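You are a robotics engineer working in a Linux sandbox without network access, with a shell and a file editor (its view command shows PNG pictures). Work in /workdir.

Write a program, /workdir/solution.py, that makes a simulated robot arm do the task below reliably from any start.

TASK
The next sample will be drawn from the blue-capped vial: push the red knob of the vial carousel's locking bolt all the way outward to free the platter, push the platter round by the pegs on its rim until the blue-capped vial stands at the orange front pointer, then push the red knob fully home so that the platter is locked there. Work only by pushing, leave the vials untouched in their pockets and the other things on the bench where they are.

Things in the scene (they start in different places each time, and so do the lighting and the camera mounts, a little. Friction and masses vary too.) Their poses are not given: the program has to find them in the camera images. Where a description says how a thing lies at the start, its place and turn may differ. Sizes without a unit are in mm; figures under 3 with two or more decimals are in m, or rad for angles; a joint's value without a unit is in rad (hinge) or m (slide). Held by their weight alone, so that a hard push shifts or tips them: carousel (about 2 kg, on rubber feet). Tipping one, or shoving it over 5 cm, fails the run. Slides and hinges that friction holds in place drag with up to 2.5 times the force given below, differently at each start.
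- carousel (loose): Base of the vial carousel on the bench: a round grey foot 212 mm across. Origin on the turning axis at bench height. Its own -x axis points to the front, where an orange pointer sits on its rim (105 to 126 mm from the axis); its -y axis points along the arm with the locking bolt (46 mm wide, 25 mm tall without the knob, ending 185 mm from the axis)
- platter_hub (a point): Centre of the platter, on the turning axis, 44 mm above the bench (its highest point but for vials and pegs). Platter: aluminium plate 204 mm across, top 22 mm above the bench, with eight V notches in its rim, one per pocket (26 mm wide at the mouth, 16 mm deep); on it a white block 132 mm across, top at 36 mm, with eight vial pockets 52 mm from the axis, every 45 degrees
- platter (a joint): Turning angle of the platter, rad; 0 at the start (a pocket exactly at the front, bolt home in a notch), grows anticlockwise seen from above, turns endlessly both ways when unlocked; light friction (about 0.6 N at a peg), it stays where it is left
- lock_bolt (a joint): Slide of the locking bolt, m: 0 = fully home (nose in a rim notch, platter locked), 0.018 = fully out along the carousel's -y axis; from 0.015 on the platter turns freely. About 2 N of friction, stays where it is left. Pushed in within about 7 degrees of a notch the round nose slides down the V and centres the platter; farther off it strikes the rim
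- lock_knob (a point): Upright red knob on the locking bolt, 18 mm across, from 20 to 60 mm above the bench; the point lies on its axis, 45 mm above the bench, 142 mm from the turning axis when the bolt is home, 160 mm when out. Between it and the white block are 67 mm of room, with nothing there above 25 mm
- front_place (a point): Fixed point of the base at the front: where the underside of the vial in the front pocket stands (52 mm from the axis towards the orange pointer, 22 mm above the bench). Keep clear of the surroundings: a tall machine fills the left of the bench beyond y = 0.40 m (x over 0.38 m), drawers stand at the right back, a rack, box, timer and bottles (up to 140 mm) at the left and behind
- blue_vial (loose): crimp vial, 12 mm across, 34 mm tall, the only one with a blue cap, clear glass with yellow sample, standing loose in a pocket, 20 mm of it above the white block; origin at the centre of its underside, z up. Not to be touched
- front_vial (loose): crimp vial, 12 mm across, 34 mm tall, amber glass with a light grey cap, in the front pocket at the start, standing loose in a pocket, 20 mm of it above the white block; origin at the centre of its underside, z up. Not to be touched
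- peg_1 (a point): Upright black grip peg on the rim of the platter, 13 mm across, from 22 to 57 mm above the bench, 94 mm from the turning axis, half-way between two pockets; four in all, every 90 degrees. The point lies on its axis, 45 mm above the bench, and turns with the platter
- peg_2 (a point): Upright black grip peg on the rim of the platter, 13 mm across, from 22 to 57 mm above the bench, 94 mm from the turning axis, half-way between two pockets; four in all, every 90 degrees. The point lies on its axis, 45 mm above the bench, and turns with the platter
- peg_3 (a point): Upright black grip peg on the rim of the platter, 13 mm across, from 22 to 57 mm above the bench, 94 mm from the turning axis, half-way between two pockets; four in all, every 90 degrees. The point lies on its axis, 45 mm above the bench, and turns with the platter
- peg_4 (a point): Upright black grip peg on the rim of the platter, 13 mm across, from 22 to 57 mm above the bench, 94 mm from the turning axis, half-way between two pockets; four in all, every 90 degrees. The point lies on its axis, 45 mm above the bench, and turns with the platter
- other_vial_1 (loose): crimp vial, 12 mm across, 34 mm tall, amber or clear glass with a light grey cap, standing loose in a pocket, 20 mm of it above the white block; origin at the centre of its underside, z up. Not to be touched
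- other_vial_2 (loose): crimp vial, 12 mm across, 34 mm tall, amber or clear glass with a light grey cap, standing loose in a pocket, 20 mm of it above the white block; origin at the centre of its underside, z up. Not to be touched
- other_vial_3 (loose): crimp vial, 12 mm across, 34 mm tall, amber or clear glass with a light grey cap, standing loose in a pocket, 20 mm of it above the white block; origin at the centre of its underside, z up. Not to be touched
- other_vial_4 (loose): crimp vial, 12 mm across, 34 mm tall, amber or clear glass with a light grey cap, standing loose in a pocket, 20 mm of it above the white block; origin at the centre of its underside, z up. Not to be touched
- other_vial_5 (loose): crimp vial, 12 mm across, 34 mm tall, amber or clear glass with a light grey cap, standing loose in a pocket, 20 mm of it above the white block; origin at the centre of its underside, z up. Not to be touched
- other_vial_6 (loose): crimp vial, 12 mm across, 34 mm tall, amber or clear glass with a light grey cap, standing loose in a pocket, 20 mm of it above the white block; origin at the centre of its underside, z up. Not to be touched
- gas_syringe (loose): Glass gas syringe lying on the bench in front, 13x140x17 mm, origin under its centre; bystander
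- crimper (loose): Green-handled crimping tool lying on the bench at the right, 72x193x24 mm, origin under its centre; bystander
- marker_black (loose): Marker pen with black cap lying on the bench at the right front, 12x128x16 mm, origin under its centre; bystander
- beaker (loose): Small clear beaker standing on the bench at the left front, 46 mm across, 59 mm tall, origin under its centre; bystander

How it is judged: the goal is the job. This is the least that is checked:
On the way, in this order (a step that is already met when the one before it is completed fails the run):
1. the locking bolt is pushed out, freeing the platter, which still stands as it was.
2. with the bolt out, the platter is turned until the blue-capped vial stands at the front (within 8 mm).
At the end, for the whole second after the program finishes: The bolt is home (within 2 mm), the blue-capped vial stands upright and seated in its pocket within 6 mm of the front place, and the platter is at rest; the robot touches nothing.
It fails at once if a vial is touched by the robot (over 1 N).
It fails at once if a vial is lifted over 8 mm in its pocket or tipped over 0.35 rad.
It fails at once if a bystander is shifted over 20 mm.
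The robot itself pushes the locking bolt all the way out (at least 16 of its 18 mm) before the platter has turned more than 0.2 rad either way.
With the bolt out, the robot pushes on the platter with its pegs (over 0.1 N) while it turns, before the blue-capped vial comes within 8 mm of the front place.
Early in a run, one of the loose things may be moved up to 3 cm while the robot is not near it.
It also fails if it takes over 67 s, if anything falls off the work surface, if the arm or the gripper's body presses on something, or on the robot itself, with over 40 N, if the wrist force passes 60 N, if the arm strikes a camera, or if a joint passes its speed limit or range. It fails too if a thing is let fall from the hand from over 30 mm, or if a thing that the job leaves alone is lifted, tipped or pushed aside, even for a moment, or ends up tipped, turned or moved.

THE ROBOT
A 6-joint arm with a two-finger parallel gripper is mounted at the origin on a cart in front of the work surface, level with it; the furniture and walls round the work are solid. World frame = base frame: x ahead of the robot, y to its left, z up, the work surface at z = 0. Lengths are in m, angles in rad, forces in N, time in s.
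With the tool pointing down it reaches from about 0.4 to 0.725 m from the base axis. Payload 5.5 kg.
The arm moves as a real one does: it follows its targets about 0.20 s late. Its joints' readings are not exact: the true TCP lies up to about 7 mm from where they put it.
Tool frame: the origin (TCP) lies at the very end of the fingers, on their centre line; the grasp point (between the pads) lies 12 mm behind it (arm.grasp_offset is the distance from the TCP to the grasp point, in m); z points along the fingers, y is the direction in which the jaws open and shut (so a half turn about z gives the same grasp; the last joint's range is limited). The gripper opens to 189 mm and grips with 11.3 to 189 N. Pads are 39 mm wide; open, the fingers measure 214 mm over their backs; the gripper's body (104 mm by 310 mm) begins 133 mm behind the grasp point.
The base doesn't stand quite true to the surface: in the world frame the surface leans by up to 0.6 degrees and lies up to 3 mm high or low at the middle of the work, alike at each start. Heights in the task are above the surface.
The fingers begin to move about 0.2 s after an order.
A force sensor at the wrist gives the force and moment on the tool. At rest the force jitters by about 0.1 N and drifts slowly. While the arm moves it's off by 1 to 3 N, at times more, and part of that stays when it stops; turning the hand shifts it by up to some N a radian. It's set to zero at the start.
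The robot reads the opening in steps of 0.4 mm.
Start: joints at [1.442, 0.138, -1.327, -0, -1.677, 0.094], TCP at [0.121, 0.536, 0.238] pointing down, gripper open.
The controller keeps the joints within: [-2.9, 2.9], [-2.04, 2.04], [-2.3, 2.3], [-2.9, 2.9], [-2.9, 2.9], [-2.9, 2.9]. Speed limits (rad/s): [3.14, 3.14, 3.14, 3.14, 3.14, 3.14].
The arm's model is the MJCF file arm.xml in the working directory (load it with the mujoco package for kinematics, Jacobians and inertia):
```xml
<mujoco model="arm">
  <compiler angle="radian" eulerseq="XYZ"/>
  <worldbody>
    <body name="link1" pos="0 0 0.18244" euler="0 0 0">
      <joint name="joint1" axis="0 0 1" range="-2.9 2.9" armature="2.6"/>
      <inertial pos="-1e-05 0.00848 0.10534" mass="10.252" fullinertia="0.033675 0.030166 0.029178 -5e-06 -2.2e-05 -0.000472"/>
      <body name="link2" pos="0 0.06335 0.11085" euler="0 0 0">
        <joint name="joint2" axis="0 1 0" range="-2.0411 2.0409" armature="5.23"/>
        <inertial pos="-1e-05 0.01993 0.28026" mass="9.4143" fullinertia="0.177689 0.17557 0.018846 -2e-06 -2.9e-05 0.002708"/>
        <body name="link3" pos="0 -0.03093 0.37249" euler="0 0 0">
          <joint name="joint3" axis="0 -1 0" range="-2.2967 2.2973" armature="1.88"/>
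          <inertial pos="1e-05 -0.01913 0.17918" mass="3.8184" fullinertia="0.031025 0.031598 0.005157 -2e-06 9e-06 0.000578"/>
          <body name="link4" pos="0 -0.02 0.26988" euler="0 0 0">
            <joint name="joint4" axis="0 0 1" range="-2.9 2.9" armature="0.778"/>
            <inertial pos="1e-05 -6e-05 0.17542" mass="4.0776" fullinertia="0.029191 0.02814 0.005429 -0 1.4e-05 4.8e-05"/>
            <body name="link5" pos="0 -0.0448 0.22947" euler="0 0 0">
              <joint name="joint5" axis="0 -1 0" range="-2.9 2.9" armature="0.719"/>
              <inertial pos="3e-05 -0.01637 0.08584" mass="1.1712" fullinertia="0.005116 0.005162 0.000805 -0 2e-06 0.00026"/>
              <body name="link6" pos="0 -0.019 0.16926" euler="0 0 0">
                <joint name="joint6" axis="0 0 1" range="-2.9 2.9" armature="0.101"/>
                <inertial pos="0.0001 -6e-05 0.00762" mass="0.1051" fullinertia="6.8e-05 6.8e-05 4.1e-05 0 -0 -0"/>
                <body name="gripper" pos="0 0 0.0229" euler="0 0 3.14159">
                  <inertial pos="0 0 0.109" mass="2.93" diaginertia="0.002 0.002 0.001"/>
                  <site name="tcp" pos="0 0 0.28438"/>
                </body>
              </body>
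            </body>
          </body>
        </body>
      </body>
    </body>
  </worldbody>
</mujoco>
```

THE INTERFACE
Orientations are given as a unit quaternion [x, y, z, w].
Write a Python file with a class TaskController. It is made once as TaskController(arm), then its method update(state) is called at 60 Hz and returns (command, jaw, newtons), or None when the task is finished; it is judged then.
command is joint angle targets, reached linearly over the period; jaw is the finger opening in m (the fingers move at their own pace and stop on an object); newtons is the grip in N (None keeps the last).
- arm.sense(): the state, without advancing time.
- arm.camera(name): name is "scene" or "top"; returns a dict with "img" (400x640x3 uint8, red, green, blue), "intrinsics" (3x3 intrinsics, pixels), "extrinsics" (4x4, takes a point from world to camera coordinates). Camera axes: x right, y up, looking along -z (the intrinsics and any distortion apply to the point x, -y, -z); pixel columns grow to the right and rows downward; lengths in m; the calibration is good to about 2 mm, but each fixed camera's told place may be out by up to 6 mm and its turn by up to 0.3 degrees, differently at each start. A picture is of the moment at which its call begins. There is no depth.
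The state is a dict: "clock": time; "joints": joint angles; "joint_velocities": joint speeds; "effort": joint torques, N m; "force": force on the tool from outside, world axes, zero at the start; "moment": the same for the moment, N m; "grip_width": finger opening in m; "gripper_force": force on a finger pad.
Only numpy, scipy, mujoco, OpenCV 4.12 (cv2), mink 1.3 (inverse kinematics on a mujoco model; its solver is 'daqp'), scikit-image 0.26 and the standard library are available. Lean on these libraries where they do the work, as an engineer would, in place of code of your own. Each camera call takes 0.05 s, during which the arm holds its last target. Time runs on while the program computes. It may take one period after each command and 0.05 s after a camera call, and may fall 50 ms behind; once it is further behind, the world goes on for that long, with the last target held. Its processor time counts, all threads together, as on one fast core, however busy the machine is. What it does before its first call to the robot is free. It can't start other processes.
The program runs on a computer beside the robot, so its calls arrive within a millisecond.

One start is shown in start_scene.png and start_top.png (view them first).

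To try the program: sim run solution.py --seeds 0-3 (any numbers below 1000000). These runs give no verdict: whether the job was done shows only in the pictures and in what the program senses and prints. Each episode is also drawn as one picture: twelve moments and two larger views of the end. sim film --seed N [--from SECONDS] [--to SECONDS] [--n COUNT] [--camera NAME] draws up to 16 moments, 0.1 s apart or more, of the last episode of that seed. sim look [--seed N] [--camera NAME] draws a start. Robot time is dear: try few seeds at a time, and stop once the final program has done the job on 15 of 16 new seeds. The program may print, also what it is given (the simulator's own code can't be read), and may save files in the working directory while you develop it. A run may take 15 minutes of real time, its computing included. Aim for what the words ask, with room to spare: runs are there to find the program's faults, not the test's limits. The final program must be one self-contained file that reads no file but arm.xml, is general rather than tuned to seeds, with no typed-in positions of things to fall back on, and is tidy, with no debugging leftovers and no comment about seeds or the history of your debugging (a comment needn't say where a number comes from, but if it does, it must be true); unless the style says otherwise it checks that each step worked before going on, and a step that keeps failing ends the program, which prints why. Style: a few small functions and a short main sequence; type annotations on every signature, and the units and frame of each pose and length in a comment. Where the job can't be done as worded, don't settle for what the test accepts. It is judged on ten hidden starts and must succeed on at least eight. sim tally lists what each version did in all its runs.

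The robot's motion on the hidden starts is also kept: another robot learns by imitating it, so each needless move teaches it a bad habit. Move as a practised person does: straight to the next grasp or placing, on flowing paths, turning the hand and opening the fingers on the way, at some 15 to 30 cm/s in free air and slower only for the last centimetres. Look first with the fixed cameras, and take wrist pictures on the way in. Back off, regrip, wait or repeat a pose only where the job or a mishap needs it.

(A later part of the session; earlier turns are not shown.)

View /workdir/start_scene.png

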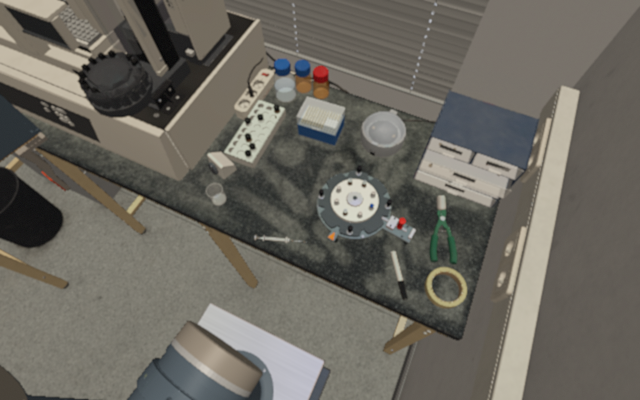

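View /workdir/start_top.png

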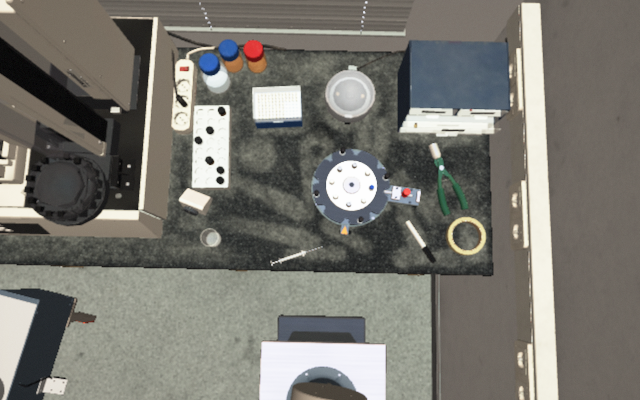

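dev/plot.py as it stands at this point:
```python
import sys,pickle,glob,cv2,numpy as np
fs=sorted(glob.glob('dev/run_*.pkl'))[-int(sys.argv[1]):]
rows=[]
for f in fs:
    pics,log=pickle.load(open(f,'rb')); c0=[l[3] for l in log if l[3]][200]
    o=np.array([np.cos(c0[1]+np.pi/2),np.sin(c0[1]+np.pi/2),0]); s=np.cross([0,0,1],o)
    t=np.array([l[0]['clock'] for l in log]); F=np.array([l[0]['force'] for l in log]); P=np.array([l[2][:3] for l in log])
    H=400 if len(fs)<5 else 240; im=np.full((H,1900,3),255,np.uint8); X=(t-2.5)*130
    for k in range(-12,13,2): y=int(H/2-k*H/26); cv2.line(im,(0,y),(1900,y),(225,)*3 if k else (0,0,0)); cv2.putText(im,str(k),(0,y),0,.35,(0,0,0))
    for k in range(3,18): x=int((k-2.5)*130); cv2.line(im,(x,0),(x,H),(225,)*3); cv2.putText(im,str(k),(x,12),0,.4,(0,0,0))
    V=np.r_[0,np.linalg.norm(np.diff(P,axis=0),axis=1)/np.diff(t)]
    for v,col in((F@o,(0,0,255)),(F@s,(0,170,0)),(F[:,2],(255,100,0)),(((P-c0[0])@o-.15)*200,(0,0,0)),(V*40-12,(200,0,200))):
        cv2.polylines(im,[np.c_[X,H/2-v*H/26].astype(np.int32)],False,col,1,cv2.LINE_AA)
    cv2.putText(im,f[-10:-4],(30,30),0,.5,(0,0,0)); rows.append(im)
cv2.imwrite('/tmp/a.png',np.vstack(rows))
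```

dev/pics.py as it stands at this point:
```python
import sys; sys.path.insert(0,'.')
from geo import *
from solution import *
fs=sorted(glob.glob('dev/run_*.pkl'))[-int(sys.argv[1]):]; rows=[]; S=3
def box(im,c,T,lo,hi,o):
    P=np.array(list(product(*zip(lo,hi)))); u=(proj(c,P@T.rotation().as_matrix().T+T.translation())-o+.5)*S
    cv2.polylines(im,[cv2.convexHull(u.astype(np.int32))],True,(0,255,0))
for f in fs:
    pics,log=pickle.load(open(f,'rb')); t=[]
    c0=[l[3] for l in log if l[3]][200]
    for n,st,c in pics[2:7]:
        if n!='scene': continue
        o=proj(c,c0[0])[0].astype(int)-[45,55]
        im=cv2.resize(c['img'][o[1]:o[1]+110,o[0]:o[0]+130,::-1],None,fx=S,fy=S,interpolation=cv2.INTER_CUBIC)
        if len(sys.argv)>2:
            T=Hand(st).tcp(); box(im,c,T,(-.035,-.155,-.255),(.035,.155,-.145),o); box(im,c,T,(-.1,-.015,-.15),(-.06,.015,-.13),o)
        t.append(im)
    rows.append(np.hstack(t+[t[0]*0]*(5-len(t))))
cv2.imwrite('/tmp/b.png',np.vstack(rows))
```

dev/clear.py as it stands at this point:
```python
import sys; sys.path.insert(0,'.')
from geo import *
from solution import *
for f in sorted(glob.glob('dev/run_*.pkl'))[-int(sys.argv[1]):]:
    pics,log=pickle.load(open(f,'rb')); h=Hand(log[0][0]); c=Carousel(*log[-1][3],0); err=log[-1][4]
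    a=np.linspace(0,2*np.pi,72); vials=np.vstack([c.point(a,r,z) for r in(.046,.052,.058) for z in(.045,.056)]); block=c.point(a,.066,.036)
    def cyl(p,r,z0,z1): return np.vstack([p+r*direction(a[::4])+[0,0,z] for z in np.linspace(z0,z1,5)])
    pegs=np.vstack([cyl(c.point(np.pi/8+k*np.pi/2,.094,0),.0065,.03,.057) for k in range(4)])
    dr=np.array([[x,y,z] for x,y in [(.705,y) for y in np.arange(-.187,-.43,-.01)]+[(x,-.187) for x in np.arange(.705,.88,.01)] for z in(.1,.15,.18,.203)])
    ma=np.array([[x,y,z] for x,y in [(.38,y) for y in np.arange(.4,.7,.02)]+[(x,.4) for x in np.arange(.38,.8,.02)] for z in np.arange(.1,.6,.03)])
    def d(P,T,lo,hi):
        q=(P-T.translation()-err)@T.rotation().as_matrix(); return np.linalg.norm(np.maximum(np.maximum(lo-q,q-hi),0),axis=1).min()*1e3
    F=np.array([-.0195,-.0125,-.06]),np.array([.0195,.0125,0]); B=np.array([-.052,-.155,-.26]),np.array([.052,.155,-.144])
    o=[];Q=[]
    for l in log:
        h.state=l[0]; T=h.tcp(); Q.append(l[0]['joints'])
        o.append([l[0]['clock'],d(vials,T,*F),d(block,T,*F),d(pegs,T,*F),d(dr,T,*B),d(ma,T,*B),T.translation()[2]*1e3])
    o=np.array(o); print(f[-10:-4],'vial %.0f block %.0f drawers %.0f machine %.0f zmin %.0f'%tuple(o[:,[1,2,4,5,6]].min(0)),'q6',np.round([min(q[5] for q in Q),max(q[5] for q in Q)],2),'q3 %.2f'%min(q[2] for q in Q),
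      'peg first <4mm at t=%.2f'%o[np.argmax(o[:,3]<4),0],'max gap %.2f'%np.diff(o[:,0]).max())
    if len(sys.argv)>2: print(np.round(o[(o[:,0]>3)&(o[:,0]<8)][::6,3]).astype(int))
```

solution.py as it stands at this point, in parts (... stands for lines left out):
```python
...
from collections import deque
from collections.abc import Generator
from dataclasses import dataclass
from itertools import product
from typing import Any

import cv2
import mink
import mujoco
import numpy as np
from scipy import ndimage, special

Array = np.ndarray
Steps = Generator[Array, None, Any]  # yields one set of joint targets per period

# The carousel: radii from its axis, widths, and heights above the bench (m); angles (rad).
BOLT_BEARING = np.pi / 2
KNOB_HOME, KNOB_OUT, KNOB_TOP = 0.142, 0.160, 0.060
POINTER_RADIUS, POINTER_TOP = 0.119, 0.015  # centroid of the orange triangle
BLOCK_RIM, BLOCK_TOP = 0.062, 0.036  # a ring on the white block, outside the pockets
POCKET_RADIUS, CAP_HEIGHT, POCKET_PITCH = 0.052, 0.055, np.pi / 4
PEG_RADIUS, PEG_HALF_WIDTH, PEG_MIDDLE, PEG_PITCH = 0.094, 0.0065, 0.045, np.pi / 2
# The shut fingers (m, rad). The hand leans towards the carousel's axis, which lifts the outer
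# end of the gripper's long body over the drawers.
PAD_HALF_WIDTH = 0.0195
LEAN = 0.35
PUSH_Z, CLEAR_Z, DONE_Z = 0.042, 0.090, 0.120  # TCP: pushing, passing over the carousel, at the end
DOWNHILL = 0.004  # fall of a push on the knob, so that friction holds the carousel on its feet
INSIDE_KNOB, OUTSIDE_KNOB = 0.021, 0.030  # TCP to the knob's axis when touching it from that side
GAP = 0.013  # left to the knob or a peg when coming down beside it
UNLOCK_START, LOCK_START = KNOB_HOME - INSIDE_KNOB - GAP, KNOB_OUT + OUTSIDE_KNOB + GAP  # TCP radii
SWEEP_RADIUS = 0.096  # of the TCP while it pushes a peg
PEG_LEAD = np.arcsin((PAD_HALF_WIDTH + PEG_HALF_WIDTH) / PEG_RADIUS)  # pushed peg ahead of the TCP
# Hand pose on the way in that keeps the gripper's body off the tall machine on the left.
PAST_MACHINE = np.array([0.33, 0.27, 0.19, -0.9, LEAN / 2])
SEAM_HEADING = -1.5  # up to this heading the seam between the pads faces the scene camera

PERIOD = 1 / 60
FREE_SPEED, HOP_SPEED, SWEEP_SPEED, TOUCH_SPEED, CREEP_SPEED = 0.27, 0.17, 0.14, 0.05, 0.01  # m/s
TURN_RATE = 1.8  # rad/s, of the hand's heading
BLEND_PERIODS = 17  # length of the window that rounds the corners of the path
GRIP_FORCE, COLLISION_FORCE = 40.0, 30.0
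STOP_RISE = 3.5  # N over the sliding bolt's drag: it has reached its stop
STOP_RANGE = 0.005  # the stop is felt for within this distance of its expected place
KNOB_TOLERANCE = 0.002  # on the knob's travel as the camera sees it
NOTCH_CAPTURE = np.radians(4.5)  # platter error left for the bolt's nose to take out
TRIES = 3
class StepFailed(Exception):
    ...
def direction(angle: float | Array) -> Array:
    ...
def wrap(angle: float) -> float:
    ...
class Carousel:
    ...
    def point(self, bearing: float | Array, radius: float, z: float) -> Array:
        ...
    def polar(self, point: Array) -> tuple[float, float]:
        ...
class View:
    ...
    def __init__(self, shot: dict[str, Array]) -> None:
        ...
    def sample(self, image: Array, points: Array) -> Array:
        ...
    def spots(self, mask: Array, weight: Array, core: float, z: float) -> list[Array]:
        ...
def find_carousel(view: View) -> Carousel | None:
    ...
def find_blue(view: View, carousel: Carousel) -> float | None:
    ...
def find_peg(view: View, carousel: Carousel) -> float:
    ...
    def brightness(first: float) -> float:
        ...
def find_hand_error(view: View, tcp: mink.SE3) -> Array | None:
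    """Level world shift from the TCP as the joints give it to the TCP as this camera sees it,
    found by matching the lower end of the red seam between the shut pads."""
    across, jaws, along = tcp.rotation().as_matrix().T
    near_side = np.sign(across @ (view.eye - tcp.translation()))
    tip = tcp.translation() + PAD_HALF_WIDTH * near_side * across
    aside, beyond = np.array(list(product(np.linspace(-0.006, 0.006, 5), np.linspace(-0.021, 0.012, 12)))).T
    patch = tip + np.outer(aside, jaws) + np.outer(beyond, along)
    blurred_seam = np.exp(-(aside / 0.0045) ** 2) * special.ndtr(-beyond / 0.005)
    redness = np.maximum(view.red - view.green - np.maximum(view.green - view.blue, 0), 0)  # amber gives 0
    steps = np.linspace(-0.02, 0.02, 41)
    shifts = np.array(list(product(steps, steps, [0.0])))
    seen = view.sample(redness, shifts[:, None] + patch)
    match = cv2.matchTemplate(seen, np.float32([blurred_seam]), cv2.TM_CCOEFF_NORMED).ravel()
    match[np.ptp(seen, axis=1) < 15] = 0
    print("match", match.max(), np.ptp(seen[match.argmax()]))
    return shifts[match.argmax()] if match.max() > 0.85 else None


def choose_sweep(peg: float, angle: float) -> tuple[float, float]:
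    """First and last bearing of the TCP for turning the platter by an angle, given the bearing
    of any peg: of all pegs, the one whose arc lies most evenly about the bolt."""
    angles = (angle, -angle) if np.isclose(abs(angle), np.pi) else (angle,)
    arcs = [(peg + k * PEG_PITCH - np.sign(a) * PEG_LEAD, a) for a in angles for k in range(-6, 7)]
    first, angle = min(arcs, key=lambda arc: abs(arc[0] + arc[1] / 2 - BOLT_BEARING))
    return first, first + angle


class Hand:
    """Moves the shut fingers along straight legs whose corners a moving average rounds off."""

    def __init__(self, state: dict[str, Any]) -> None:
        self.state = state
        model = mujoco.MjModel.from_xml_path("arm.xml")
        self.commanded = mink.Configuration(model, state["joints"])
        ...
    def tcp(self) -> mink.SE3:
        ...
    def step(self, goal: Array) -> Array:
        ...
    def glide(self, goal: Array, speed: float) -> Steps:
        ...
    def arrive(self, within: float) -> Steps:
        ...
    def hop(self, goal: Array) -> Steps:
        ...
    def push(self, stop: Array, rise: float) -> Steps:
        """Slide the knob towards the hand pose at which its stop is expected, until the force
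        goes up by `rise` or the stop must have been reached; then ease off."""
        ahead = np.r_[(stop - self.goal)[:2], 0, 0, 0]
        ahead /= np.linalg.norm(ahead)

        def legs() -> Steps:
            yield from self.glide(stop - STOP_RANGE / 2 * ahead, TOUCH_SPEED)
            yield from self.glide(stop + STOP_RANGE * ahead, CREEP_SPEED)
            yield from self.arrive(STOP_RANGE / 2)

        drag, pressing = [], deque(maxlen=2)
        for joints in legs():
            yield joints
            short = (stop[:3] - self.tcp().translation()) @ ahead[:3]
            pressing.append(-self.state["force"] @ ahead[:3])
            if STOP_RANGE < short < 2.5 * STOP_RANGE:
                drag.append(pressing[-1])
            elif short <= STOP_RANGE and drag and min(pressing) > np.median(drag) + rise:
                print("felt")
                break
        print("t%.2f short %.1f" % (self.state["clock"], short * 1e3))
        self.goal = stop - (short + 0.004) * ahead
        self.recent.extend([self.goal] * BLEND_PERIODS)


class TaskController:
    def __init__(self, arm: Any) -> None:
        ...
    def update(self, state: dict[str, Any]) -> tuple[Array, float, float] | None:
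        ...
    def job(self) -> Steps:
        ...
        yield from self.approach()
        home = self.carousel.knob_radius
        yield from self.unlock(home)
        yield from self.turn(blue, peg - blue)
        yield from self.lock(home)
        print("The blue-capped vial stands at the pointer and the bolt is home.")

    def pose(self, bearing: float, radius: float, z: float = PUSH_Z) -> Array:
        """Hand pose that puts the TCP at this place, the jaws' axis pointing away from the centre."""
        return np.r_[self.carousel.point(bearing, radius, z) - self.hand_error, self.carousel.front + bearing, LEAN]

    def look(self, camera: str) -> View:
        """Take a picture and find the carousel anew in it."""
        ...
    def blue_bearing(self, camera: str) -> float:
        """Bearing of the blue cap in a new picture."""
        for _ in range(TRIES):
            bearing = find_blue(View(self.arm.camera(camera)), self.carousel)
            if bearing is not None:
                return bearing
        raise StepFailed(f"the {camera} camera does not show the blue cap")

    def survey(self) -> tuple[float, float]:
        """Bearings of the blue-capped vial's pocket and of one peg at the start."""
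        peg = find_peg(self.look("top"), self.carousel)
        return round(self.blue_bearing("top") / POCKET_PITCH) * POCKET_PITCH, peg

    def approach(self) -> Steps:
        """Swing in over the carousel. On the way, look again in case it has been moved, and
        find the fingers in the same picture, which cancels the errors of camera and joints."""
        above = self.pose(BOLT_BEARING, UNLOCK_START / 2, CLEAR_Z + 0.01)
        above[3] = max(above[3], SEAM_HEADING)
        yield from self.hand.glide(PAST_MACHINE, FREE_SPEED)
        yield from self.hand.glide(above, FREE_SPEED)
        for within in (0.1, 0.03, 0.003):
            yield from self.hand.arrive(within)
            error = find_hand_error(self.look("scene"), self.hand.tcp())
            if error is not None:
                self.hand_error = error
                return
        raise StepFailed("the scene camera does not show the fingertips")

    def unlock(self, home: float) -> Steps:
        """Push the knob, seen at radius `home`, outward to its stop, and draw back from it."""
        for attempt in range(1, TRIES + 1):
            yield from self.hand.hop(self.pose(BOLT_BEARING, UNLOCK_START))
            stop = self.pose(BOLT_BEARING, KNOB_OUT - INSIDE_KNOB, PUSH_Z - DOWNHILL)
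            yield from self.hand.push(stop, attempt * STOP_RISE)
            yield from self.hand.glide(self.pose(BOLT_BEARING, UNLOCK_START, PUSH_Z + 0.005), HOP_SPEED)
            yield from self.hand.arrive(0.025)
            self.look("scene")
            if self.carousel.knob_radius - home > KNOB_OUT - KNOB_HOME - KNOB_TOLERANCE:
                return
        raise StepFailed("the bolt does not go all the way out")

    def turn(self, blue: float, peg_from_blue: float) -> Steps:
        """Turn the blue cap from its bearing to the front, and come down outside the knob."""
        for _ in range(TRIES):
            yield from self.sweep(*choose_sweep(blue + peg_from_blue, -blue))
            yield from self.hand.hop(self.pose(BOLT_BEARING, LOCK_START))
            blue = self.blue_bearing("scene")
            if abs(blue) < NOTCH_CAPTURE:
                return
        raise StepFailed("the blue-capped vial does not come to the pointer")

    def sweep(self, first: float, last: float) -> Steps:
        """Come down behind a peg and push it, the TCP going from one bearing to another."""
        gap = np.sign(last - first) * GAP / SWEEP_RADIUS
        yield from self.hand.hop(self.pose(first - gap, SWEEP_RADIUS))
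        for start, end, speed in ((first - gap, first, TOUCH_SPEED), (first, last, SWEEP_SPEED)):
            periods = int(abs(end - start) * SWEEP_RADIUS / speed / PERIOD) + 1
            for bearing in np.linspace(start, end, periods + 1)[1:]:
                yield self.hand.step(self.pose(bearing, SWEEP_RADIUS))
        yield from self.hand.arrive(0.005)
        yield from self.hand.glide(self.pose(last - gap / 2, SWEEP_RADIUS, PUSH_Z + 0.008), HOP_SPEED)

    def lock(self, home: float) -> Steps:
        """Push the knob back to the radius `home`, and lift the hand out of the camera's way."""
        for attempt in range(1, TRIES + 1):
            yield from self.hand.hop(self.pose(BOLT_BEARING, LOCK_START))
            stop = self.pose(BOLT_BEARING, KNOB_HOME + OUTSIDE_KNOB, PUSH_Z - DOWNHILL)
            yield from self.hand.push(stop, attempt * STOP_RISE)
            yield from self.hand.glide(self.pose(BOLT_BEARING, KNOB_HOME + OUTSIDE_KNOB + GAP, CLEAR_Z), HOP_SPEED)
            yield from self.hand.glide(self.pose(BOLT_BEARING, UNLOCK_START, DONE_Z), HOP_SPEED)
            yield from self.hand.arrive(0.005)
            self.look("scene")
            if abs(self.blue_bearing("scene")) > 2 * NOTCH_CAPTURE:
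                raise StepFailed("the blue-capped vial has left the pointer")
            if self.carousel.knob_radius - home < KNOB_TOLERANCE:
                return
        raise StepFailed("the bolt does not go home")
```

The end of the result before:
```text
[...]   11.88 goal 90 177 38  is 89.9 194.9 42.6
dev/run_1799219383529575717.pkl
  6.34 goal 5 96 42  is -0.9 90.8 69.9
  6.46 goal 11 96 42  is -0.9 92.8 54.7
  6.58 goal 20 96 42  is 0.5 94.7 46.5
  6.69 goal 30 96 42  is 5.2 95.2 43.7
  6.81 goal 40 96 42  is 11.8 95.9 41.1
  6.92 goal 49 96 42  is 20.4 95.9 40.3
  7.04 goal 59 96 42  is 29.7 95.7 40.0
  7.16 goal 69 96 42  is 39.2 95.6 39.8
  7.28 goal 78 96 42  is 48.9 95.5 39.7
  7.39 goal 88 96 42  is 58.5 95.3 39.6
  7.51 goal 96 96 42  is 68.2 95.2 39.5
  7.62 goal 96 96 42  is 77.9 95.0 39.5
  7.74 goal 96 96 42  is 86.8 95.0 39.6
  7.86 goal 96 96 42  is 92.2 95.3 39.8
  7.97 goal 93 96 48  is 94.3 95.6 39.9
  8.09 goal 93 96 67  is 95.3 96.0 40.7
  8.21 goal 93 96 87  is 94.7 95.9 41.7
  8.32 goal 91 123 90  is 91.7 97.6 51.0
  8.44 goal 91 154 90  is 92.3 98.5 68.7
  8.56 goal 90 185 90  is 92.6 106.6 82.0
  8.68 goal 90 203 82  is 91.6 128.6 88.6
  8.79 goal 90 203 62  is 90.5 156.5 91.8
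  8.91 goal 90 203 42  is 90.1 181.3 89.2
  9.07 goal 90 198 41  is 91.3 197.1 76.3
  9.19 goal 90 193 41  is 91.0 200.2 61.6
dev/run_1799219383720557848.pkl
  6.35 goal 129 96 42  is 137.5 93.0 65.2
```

```bash
cd /workdir; python - <<'E'
s=open('solution.py').read()
def rep(a,b):
    global s
    assert s.count(a)==1,a
    s=s.replace(a,b)
rep("from scipy import ndimage, special","from scipy import ndimage, spatial, special")
rep("GAP = 0.013 ","GAP = 0.012 ")
rep('''SWEEP_RADIUS = 0.096  # of the TCP while it pushes a peg
PEG_LEAD = np.arcsin((PAD_HALF_WIDTH + PEG_HALF_WIDTH) / PEG_RADIUS)  # pushed peg ahead of the TCP
''','''SWEEP_RADIUS = 0.098  # puts the middle of the leaning fingers' edge on a peg
BEHIND_PEG = PAD_HALF_WIDTH + PEG_HALF_WIDTH  # TCP to the axis of the peg that it pushes
''')
rep("[0.33, 0.27, 0.19, -0.9, LEAN / 2]","[0.315, 0.27, 0.19, -1.0, LEAN / 2]")
rep('''    match = cv2.matchTemplate(seen, np.float32([blurred_seam]), cv2.TM_CCOEFF_NORMED).ravel()
    match[np.ptp(seen, axis=1) < 15] = 0
''','''    correlation = 1 - spatial.distance.cdist(seen, [blurred_seam], "correlation")[:, 0]
    match = np.where(np.ptp(seen, axis=1) > 15, correlation, 0)
''')
a=s.index('def choose_sweep'); b=s.index('class Hand:')
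s=s[:a]+'''def choose_sweep(peg: float, angle: float) -> tuple[float, float]:
    """First and last bearing of the peg to push for turning the platter by an angle, given the
    bearing of any peg: the choice that keeps the hand's arc most evenly about the bolt."""
    def off_bolt(arc: tuple[float, float]) -> float:
        return abs(np.mean(arc) - np.sign(arc[1] - arc[0]) * BEHIND_PEG / PEG_RADIUS - BOLT_BEARING)
    angles = (angle, -angle) if np.isclose(abs(angle), np.pi) else (angle,)
    pegs = wrap(peg) + PEG_PITCH * np.arange(-4, 5)
    return min(((first, first + turn) for first, turn in product(pegs, angles)), key=off_bolt)


'''+s[b:]
rep('''        """Slide the knob towards the hand pose at which its stop is expected, until the force
        goes up by `rise` or the stop must have been reached; then ease off."""''','''        """Slide the knob towards the hand pose at which its stop is expected, until the force
        goes up by `rise` or the stop must have been reached; then ease off. Returns whether
        the stop was felt."""''')
rep('''        drag, pressing = [], deque(maxlen=2)''','''        drag, pressing, felt = [], deque(maxlen=2), False''')
rep('''                print("felt")
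''','''                felt = True
''')
rep('''short %.1f" % (self.state["clock"], short * 1e3))''','''short %.1f" % (self.state["clock"], short * 1e3), felt)''')
rep('''        self.recent.extend([self.goal] * BLEND_PERIODS)
''','''        self.recent.extend([self.goal] * BLEND_PERIODS)
        return felt
''')
a=s.index('    def pose(self, bearing'); b=s.index('    def look(')
s=s[:a]+'''    def pose(self, bearing: float, radius: float, z: float = PUSH_Z, aside: float = 0.0) -> Array:
        """Hand pose with the jaws' axis along a bearing and the TCP at a radius and height,
        `aside` to the anticlockwise side of that bearing."""
        heading = self.carousel.front + bearing
        tcp = self.carousel.point(bearing, radius, z) + aside * direction(heading + np.pi / 2)
        return np.r_[tcp - self.hand_error, heading, LEAN]

'''+s[b:]
a=s.index('    def survey('); b=s.index('    def lock(')
s=s[:a]+'''    def survey(self) -> tuple[float, float]:
        """Bearings of the blue-capped vial's pocket and of one peg at the start."""
        peg = find_peg(self.look("top"), self.carousel)
        blue = round(self.blue_bearing("top") / POCKET_PITCH) * POCKET_PITCH
        self.look("scene")  # the hand will hide the carousel from the top camera
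        return blue, peg

    def approach(self) -> Steps:
        """Swing in over the carousel. On the way, make sure that it stands where it was last
        seen, and find the fingers in the same picture, to cancel the camera's and joints' errors."""
        above = self.pose(BOLT_BEARING, UNLOCK_START / 2, CLEAR_Z + 0.01)
        above[3] = max(above[3], SEAM_HEADING)
        yield from self.hand.glide(PAST_MACHINE, FREE_SPEED)
        yield from self.hand.glide(above, FREE_SPEED)
        for _ in range(4 * TRIES):
            before = self.carousel.centre
            error = find_hand_error(self.look("scene"), self.hand.tcp())
            if error is not None and np.linalg.norm(self.carousel.centre - before) < 0.002:
                self.hand_error = error
                return
            for _ in range(BLEND_PERIODS // 2):
                yield self.hand.step(above)
        raise StepFailed("the scene camera does not show the fingertips over a still carousel")

    def unlock(self, home: float) -> Steps:
        """Push the knob, seen at radius `home`, outward to its stop, and draw back from it."""
        for attempt in range(1, TRIES + 1):
            yield from self.hand.hop(self.pose(BOLT_BEARING, UNLOCK_START))
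            stop = self.pose(BOLT_BEARING, KNOB_OUT - INSIDE_KNOB, PUSH_Z - DOWNHILL)
            felt = yield from self.hand.push(stop, attempt * STOP_RISE)
            yield from self.hand.glide(self.pose(BOLT_BEARING, UNLOCK_START, PUSH_Z + 0.005), HOP_SPEED)
            yield from self.hand.arrive(0.022)
            error = find_hand_error(self.look("scene"), self.hand.tcp())
            if error is not None:
                self.hand_error = (self.hand_error + error) / 2
            missing = KNOB_OUT - KNOB_HOME - (self.carousel.knob_radius - home)
            if missing < (2 * KNOB_TOLERANCE if felt else KNOB_TOLERANCE):
                return
        raise StepFailed("the bolt does not go all the way out")

    def turn(self, blue: float, peg_from_blue: float) -> Steps:
        """Turn the blue cap from its bearing to the front, and come down outside the knob."""
        for _ in range(TRIES):
            yield from self.sweep(*choose_sweep(blue + peg_from_blue, -blue))
            yield from self.hand.hop(self.pose(BOLT_BEARING, LOCK_START))
            blue = self.blue_bearing("scene")
            if abs(blue) < NOTCH_CAPTURE:
                return
        raise StepFailed("the blue-capped vial does not come to the pointer")

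    def sweep(self, first: float, last: float) -> Steps:
        """Come down behind the peg at one bearing and push it round to another."""
        way = np.sign(last - first)

        def behind(bearing: float, gap: float = 0.0, z: float = PUSH_Z) -> Array:
            return self.pose(bearing, SWEEP_RADIUS, z, -way * (BEHIND_PEG + gap))

        yield from self.hand.hop(behind(first, GAP))
        under_way = first + way * GAP / 3 / PEG_RADIUS
        yield from self.hand.glide(behind(under_way), TOUCH_SPEED)
        periods = int(abs(last - under_way) * SWEEP_RADIUS / SWEEP_SPEED / PERIOD) + 1
        for bearing in np.linspace(under_way, last, periods + 1)[1:]:
            yield self.hand.step(behind(bearing))
        yield from self.hand.arrive(0.004)
        yield from self.hand.glide(behind(last, GAP / 2, PUSH_Z + 0.008), HOP_SPEED)

'''+s[b:]
open('solution.py','w').write(s)
E
python - <<'E'
import sys; sys.path.insert(0,'/workdir')
from solution import *
for k in range(-4,5):
    if k: print(k*45,np.degrees(choose_sweep(np.pi/8-k*np.pi/2,k*np.pi/4)))
E
sed -i 's/pics\[2:7\]/pics[3:8]/' dev/pics.py
cat solution.py dev/tail.py > dev/dbg.py; sim run dev/dbg.py --seeds 10,14,20,23; python dev/plot.py 4;  python dev/pics.py 4; sed -i 's/^    a=np.linspace(0,2\*np.pi,72)/    a=np.linspace(0,2*np.pi,72)/' dev/clear.py; python dev/clear.py 4 v
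```

View /tmp/a.png

View /tmp/b.png

```text
-180 [ 22.5 202.5]
-135 [112.5 -22.5]
-90 [112.5  22.5]
-45 [112.5  67.5]
45 [112.5 157.5]
90 [ 22.5 112.5]
135 [ 22.5 157.5]
180 [ 22.5 202.5]
seed 10: ran (13.59 s, 0.09 s of it while the program computed)
  peaks (forces smoothed over 0.04 s; joint_speed as a share of its limit): {'wrist_N': 16.84, 'joint_speed': 0.53}
  printed:
    t0.00 centre [523.   80.5] yaw -20.5 knob 141.3
       blue -133.9
    t0.10 centre [525.2  85. ] yaw -19.4 knob 144.2
    t2.57 centre [525.3  85. ] yaw -19.4 knob 144.2
    match 0.9701601799492252 40.73404
       hand error [0. 4.]
    t4.53 short -0.9 True
    t4.89 centre [525.3  84.2] yaw -19.6 knob 161.4
    match 0.8956713351507793 26.561804
       hand error [0. 5.]
       blue -1.8
    t11.04 short 1.9 True
    t12.19 centre [525.4  84.3] yaw -19.5 knob 143.8
       blue -1.2
    The blue-capped vial stands at the pointer and the bolt is home.
    /workdir/dev/run_1799219605973962560.pkl
seed 14: ran (13.32 s, 0.12 s of it while the program computed)
  peaks (forces smoothed over 0.04 s; joint_speed as a share of its limit): {'wrist_N': 14.37, 'joint_speed': 0.39}
  printed:
    t0.00 centre [576.3  61.6] yaw 20.7 knob 141.0
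       blue 44.1
    t0.10 centre [576.8  61.6] yaw 21.1 knob 143.2
    t2.83 centre [576.8  61.6] yaw 21.1 knob 143.2
    match 0.9821139393560002 46.988213
       hand error [-3.  6.]
    t4.45 short 4.3 True
    t4.77 centre [576.7  61.7] yaw 21.2 knob 156.9
    match 0.9922650266283634 52.567184
       hand error [-4.  6.]
    t6.18 short -1.2 True
    t6.53 centre [577.4  60.8] yaw 21.2 knob 160.9
    match 0.986231625587654 43.996925
       hand error [-4.  6.]
       blue -1.0
    t10.75 short 2.4 True
    t11.92 centre [577.2  61.2] yaw 21.4 knob 143.2
       blue -0.6
    The blue-capped vial stands at the pointer and the bolt is home.
    /workdir/dev/run_1799219608196555622.pkl
seed 20: ran (11.53 s)
  peaks (forces smoothed over 0.04 s; joint_speed as a share of its limit): {'wrist_N': 11.48, 'joint_speed': 0.56}
  printed:
    t0.00 centre [589.2 -47.9] yaw 1.7 knob 143.0
       blue -45.8
    t0.10 centre [591.8 -47.6] yaw 0.3 knob 141.6
    t3.13 centre [591.8 -47.6] yaw 0.3 knob 141.6
    match 0.9851456324077654 62.59227
       hand error [-1. -2.]
    t4.63 short 2.8 True
    t4.97 centre [591.9 -47.7] yaw 0.5 knob 159.9
    match 0.9861433326860235 58.141056
       hand error [-4. -4.]
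       blue -4.1
    t8.97 short 0.7 True
    t10.13 centre [591.9 -48.2] yaw 0.3 knob 141.7
       blue -2.8
    The blue-capped vial stands at the pointer and the bolt is home.
    /workdir/dev/run_1799219602741914510.pkl
seed 23: ran (15.31 s, 0.07 s of it while the program computed)
  peaks (forces smoothed over 0.04 s; joint_speed as a share of its limit): {'wrist_N': 17.13, 'joint_speed': 0.7}
  printed:
    t0.00 centre [527.7 -11.2] yaw -23.0 knob 140.0
       blue -179.1
    t0.10 centre [525.6  -4.5] yaw -22.1 knob 142.2
    t2.82 centre [777.3 234.8] yaw 155.1 knob 162.5
    match 0.9587372364060179 39.17222
       hand error [-5.  1.]
    t3.08 centre [525.6  -4.5] yaw -22.0 knob 142.3
    match 0.980422736189851 33.51235
       hand error [-5.  1.]
    t3.26 centre [525.6  -4.5] yaw -22.1 knob 142.2
    match 0.9535418144230547 49.54503
       hand error [-5.  1.]
    t5.03 short 0.5 True
    t5.39 centre [525.5  -5.1] yaw -22.1 knob 159.8
    match 0.9385073874986475 30.641602
       hand error [-6.  1.]
       blue -0.9
    t12.76 short 1.9 True
    t13.91 centre [525.6  -5.1] yaw -22.1 knob 142.1
       blue -0.9
    The blue-capped vial stands at the pointer and the bolt is home.
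    /workdir/dev/run_1799219610809254720.pkl
seed 10 drawn, picture: /workdir/pics/film_19_10.png
seed 14 drawn, picture: /workdir/pics/film_19_14.png
seed 20 drawn, picture: /workdir/pics/film_19_20.png
seed 23 drawn, picture: /workdir/pics/film_19_23.png
4 run
914510 vial 17 block 17 drawers 14 machine 31 zmin 38 q6 [-1.1   0.42] q3 -1.83 peg first <4mm at t=5.65 max gap 0.17
[69 72 60 58 59 47 34 23 12 11 12 14 17 20 23 26 27 27 25 21 18 16 12 12
  9  5  1  0  0  0  0  0  7 13 16 17 17 17 17 20 23 26 30 34 43 60 77 89
 90]
962560 vial 17 block 16 drawers 124 machine 10 zmin 36 q6 [-0.37  1.78] q3 -1.97 peg first <4mm at t=6.66 max gap 0.17
[61 48 35 23 12  8  9 12 15 17 20 23 25 27 28 28 28 28 26 16 12 11 12 14
 22 32 43 42 33 33 31 27 21 13 11  8  3  0  0  0  0  1 13 25 37 39 26 14
  0  0]
555622 vial 16 block 15 drawers 20 machine 18 zmin 36 q6 [-0.3   0.42] q3 -1.80 peg first <4mm at t=7.92 max gap 0.18
[70 69 68 57 45 32 23 12 10 12 14 16 19 23 25 27 26 23 16 13 11 12 12 14
 17 21 25 26 27 28 29 30 30 29 24 14 11 10 15 17 18 23 27 25 21 15 11  8
  4]
254720 vial 11 block 10 drawers 52 machine 33 zmin 34 q6 [-1.54  1.68] q3 -1.98 peg first <4mm at t=7.16 max gap 0.17
[50 54 59 57 56 52 45 35 24 15  7  9 11 15 17 20 23 25 27 28 28 28 26 17
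 13 12 13 15 22 32 43 42 33 33 31 28 21 13 10  8  3  0  0  0  0  1 13 25
 37]
```

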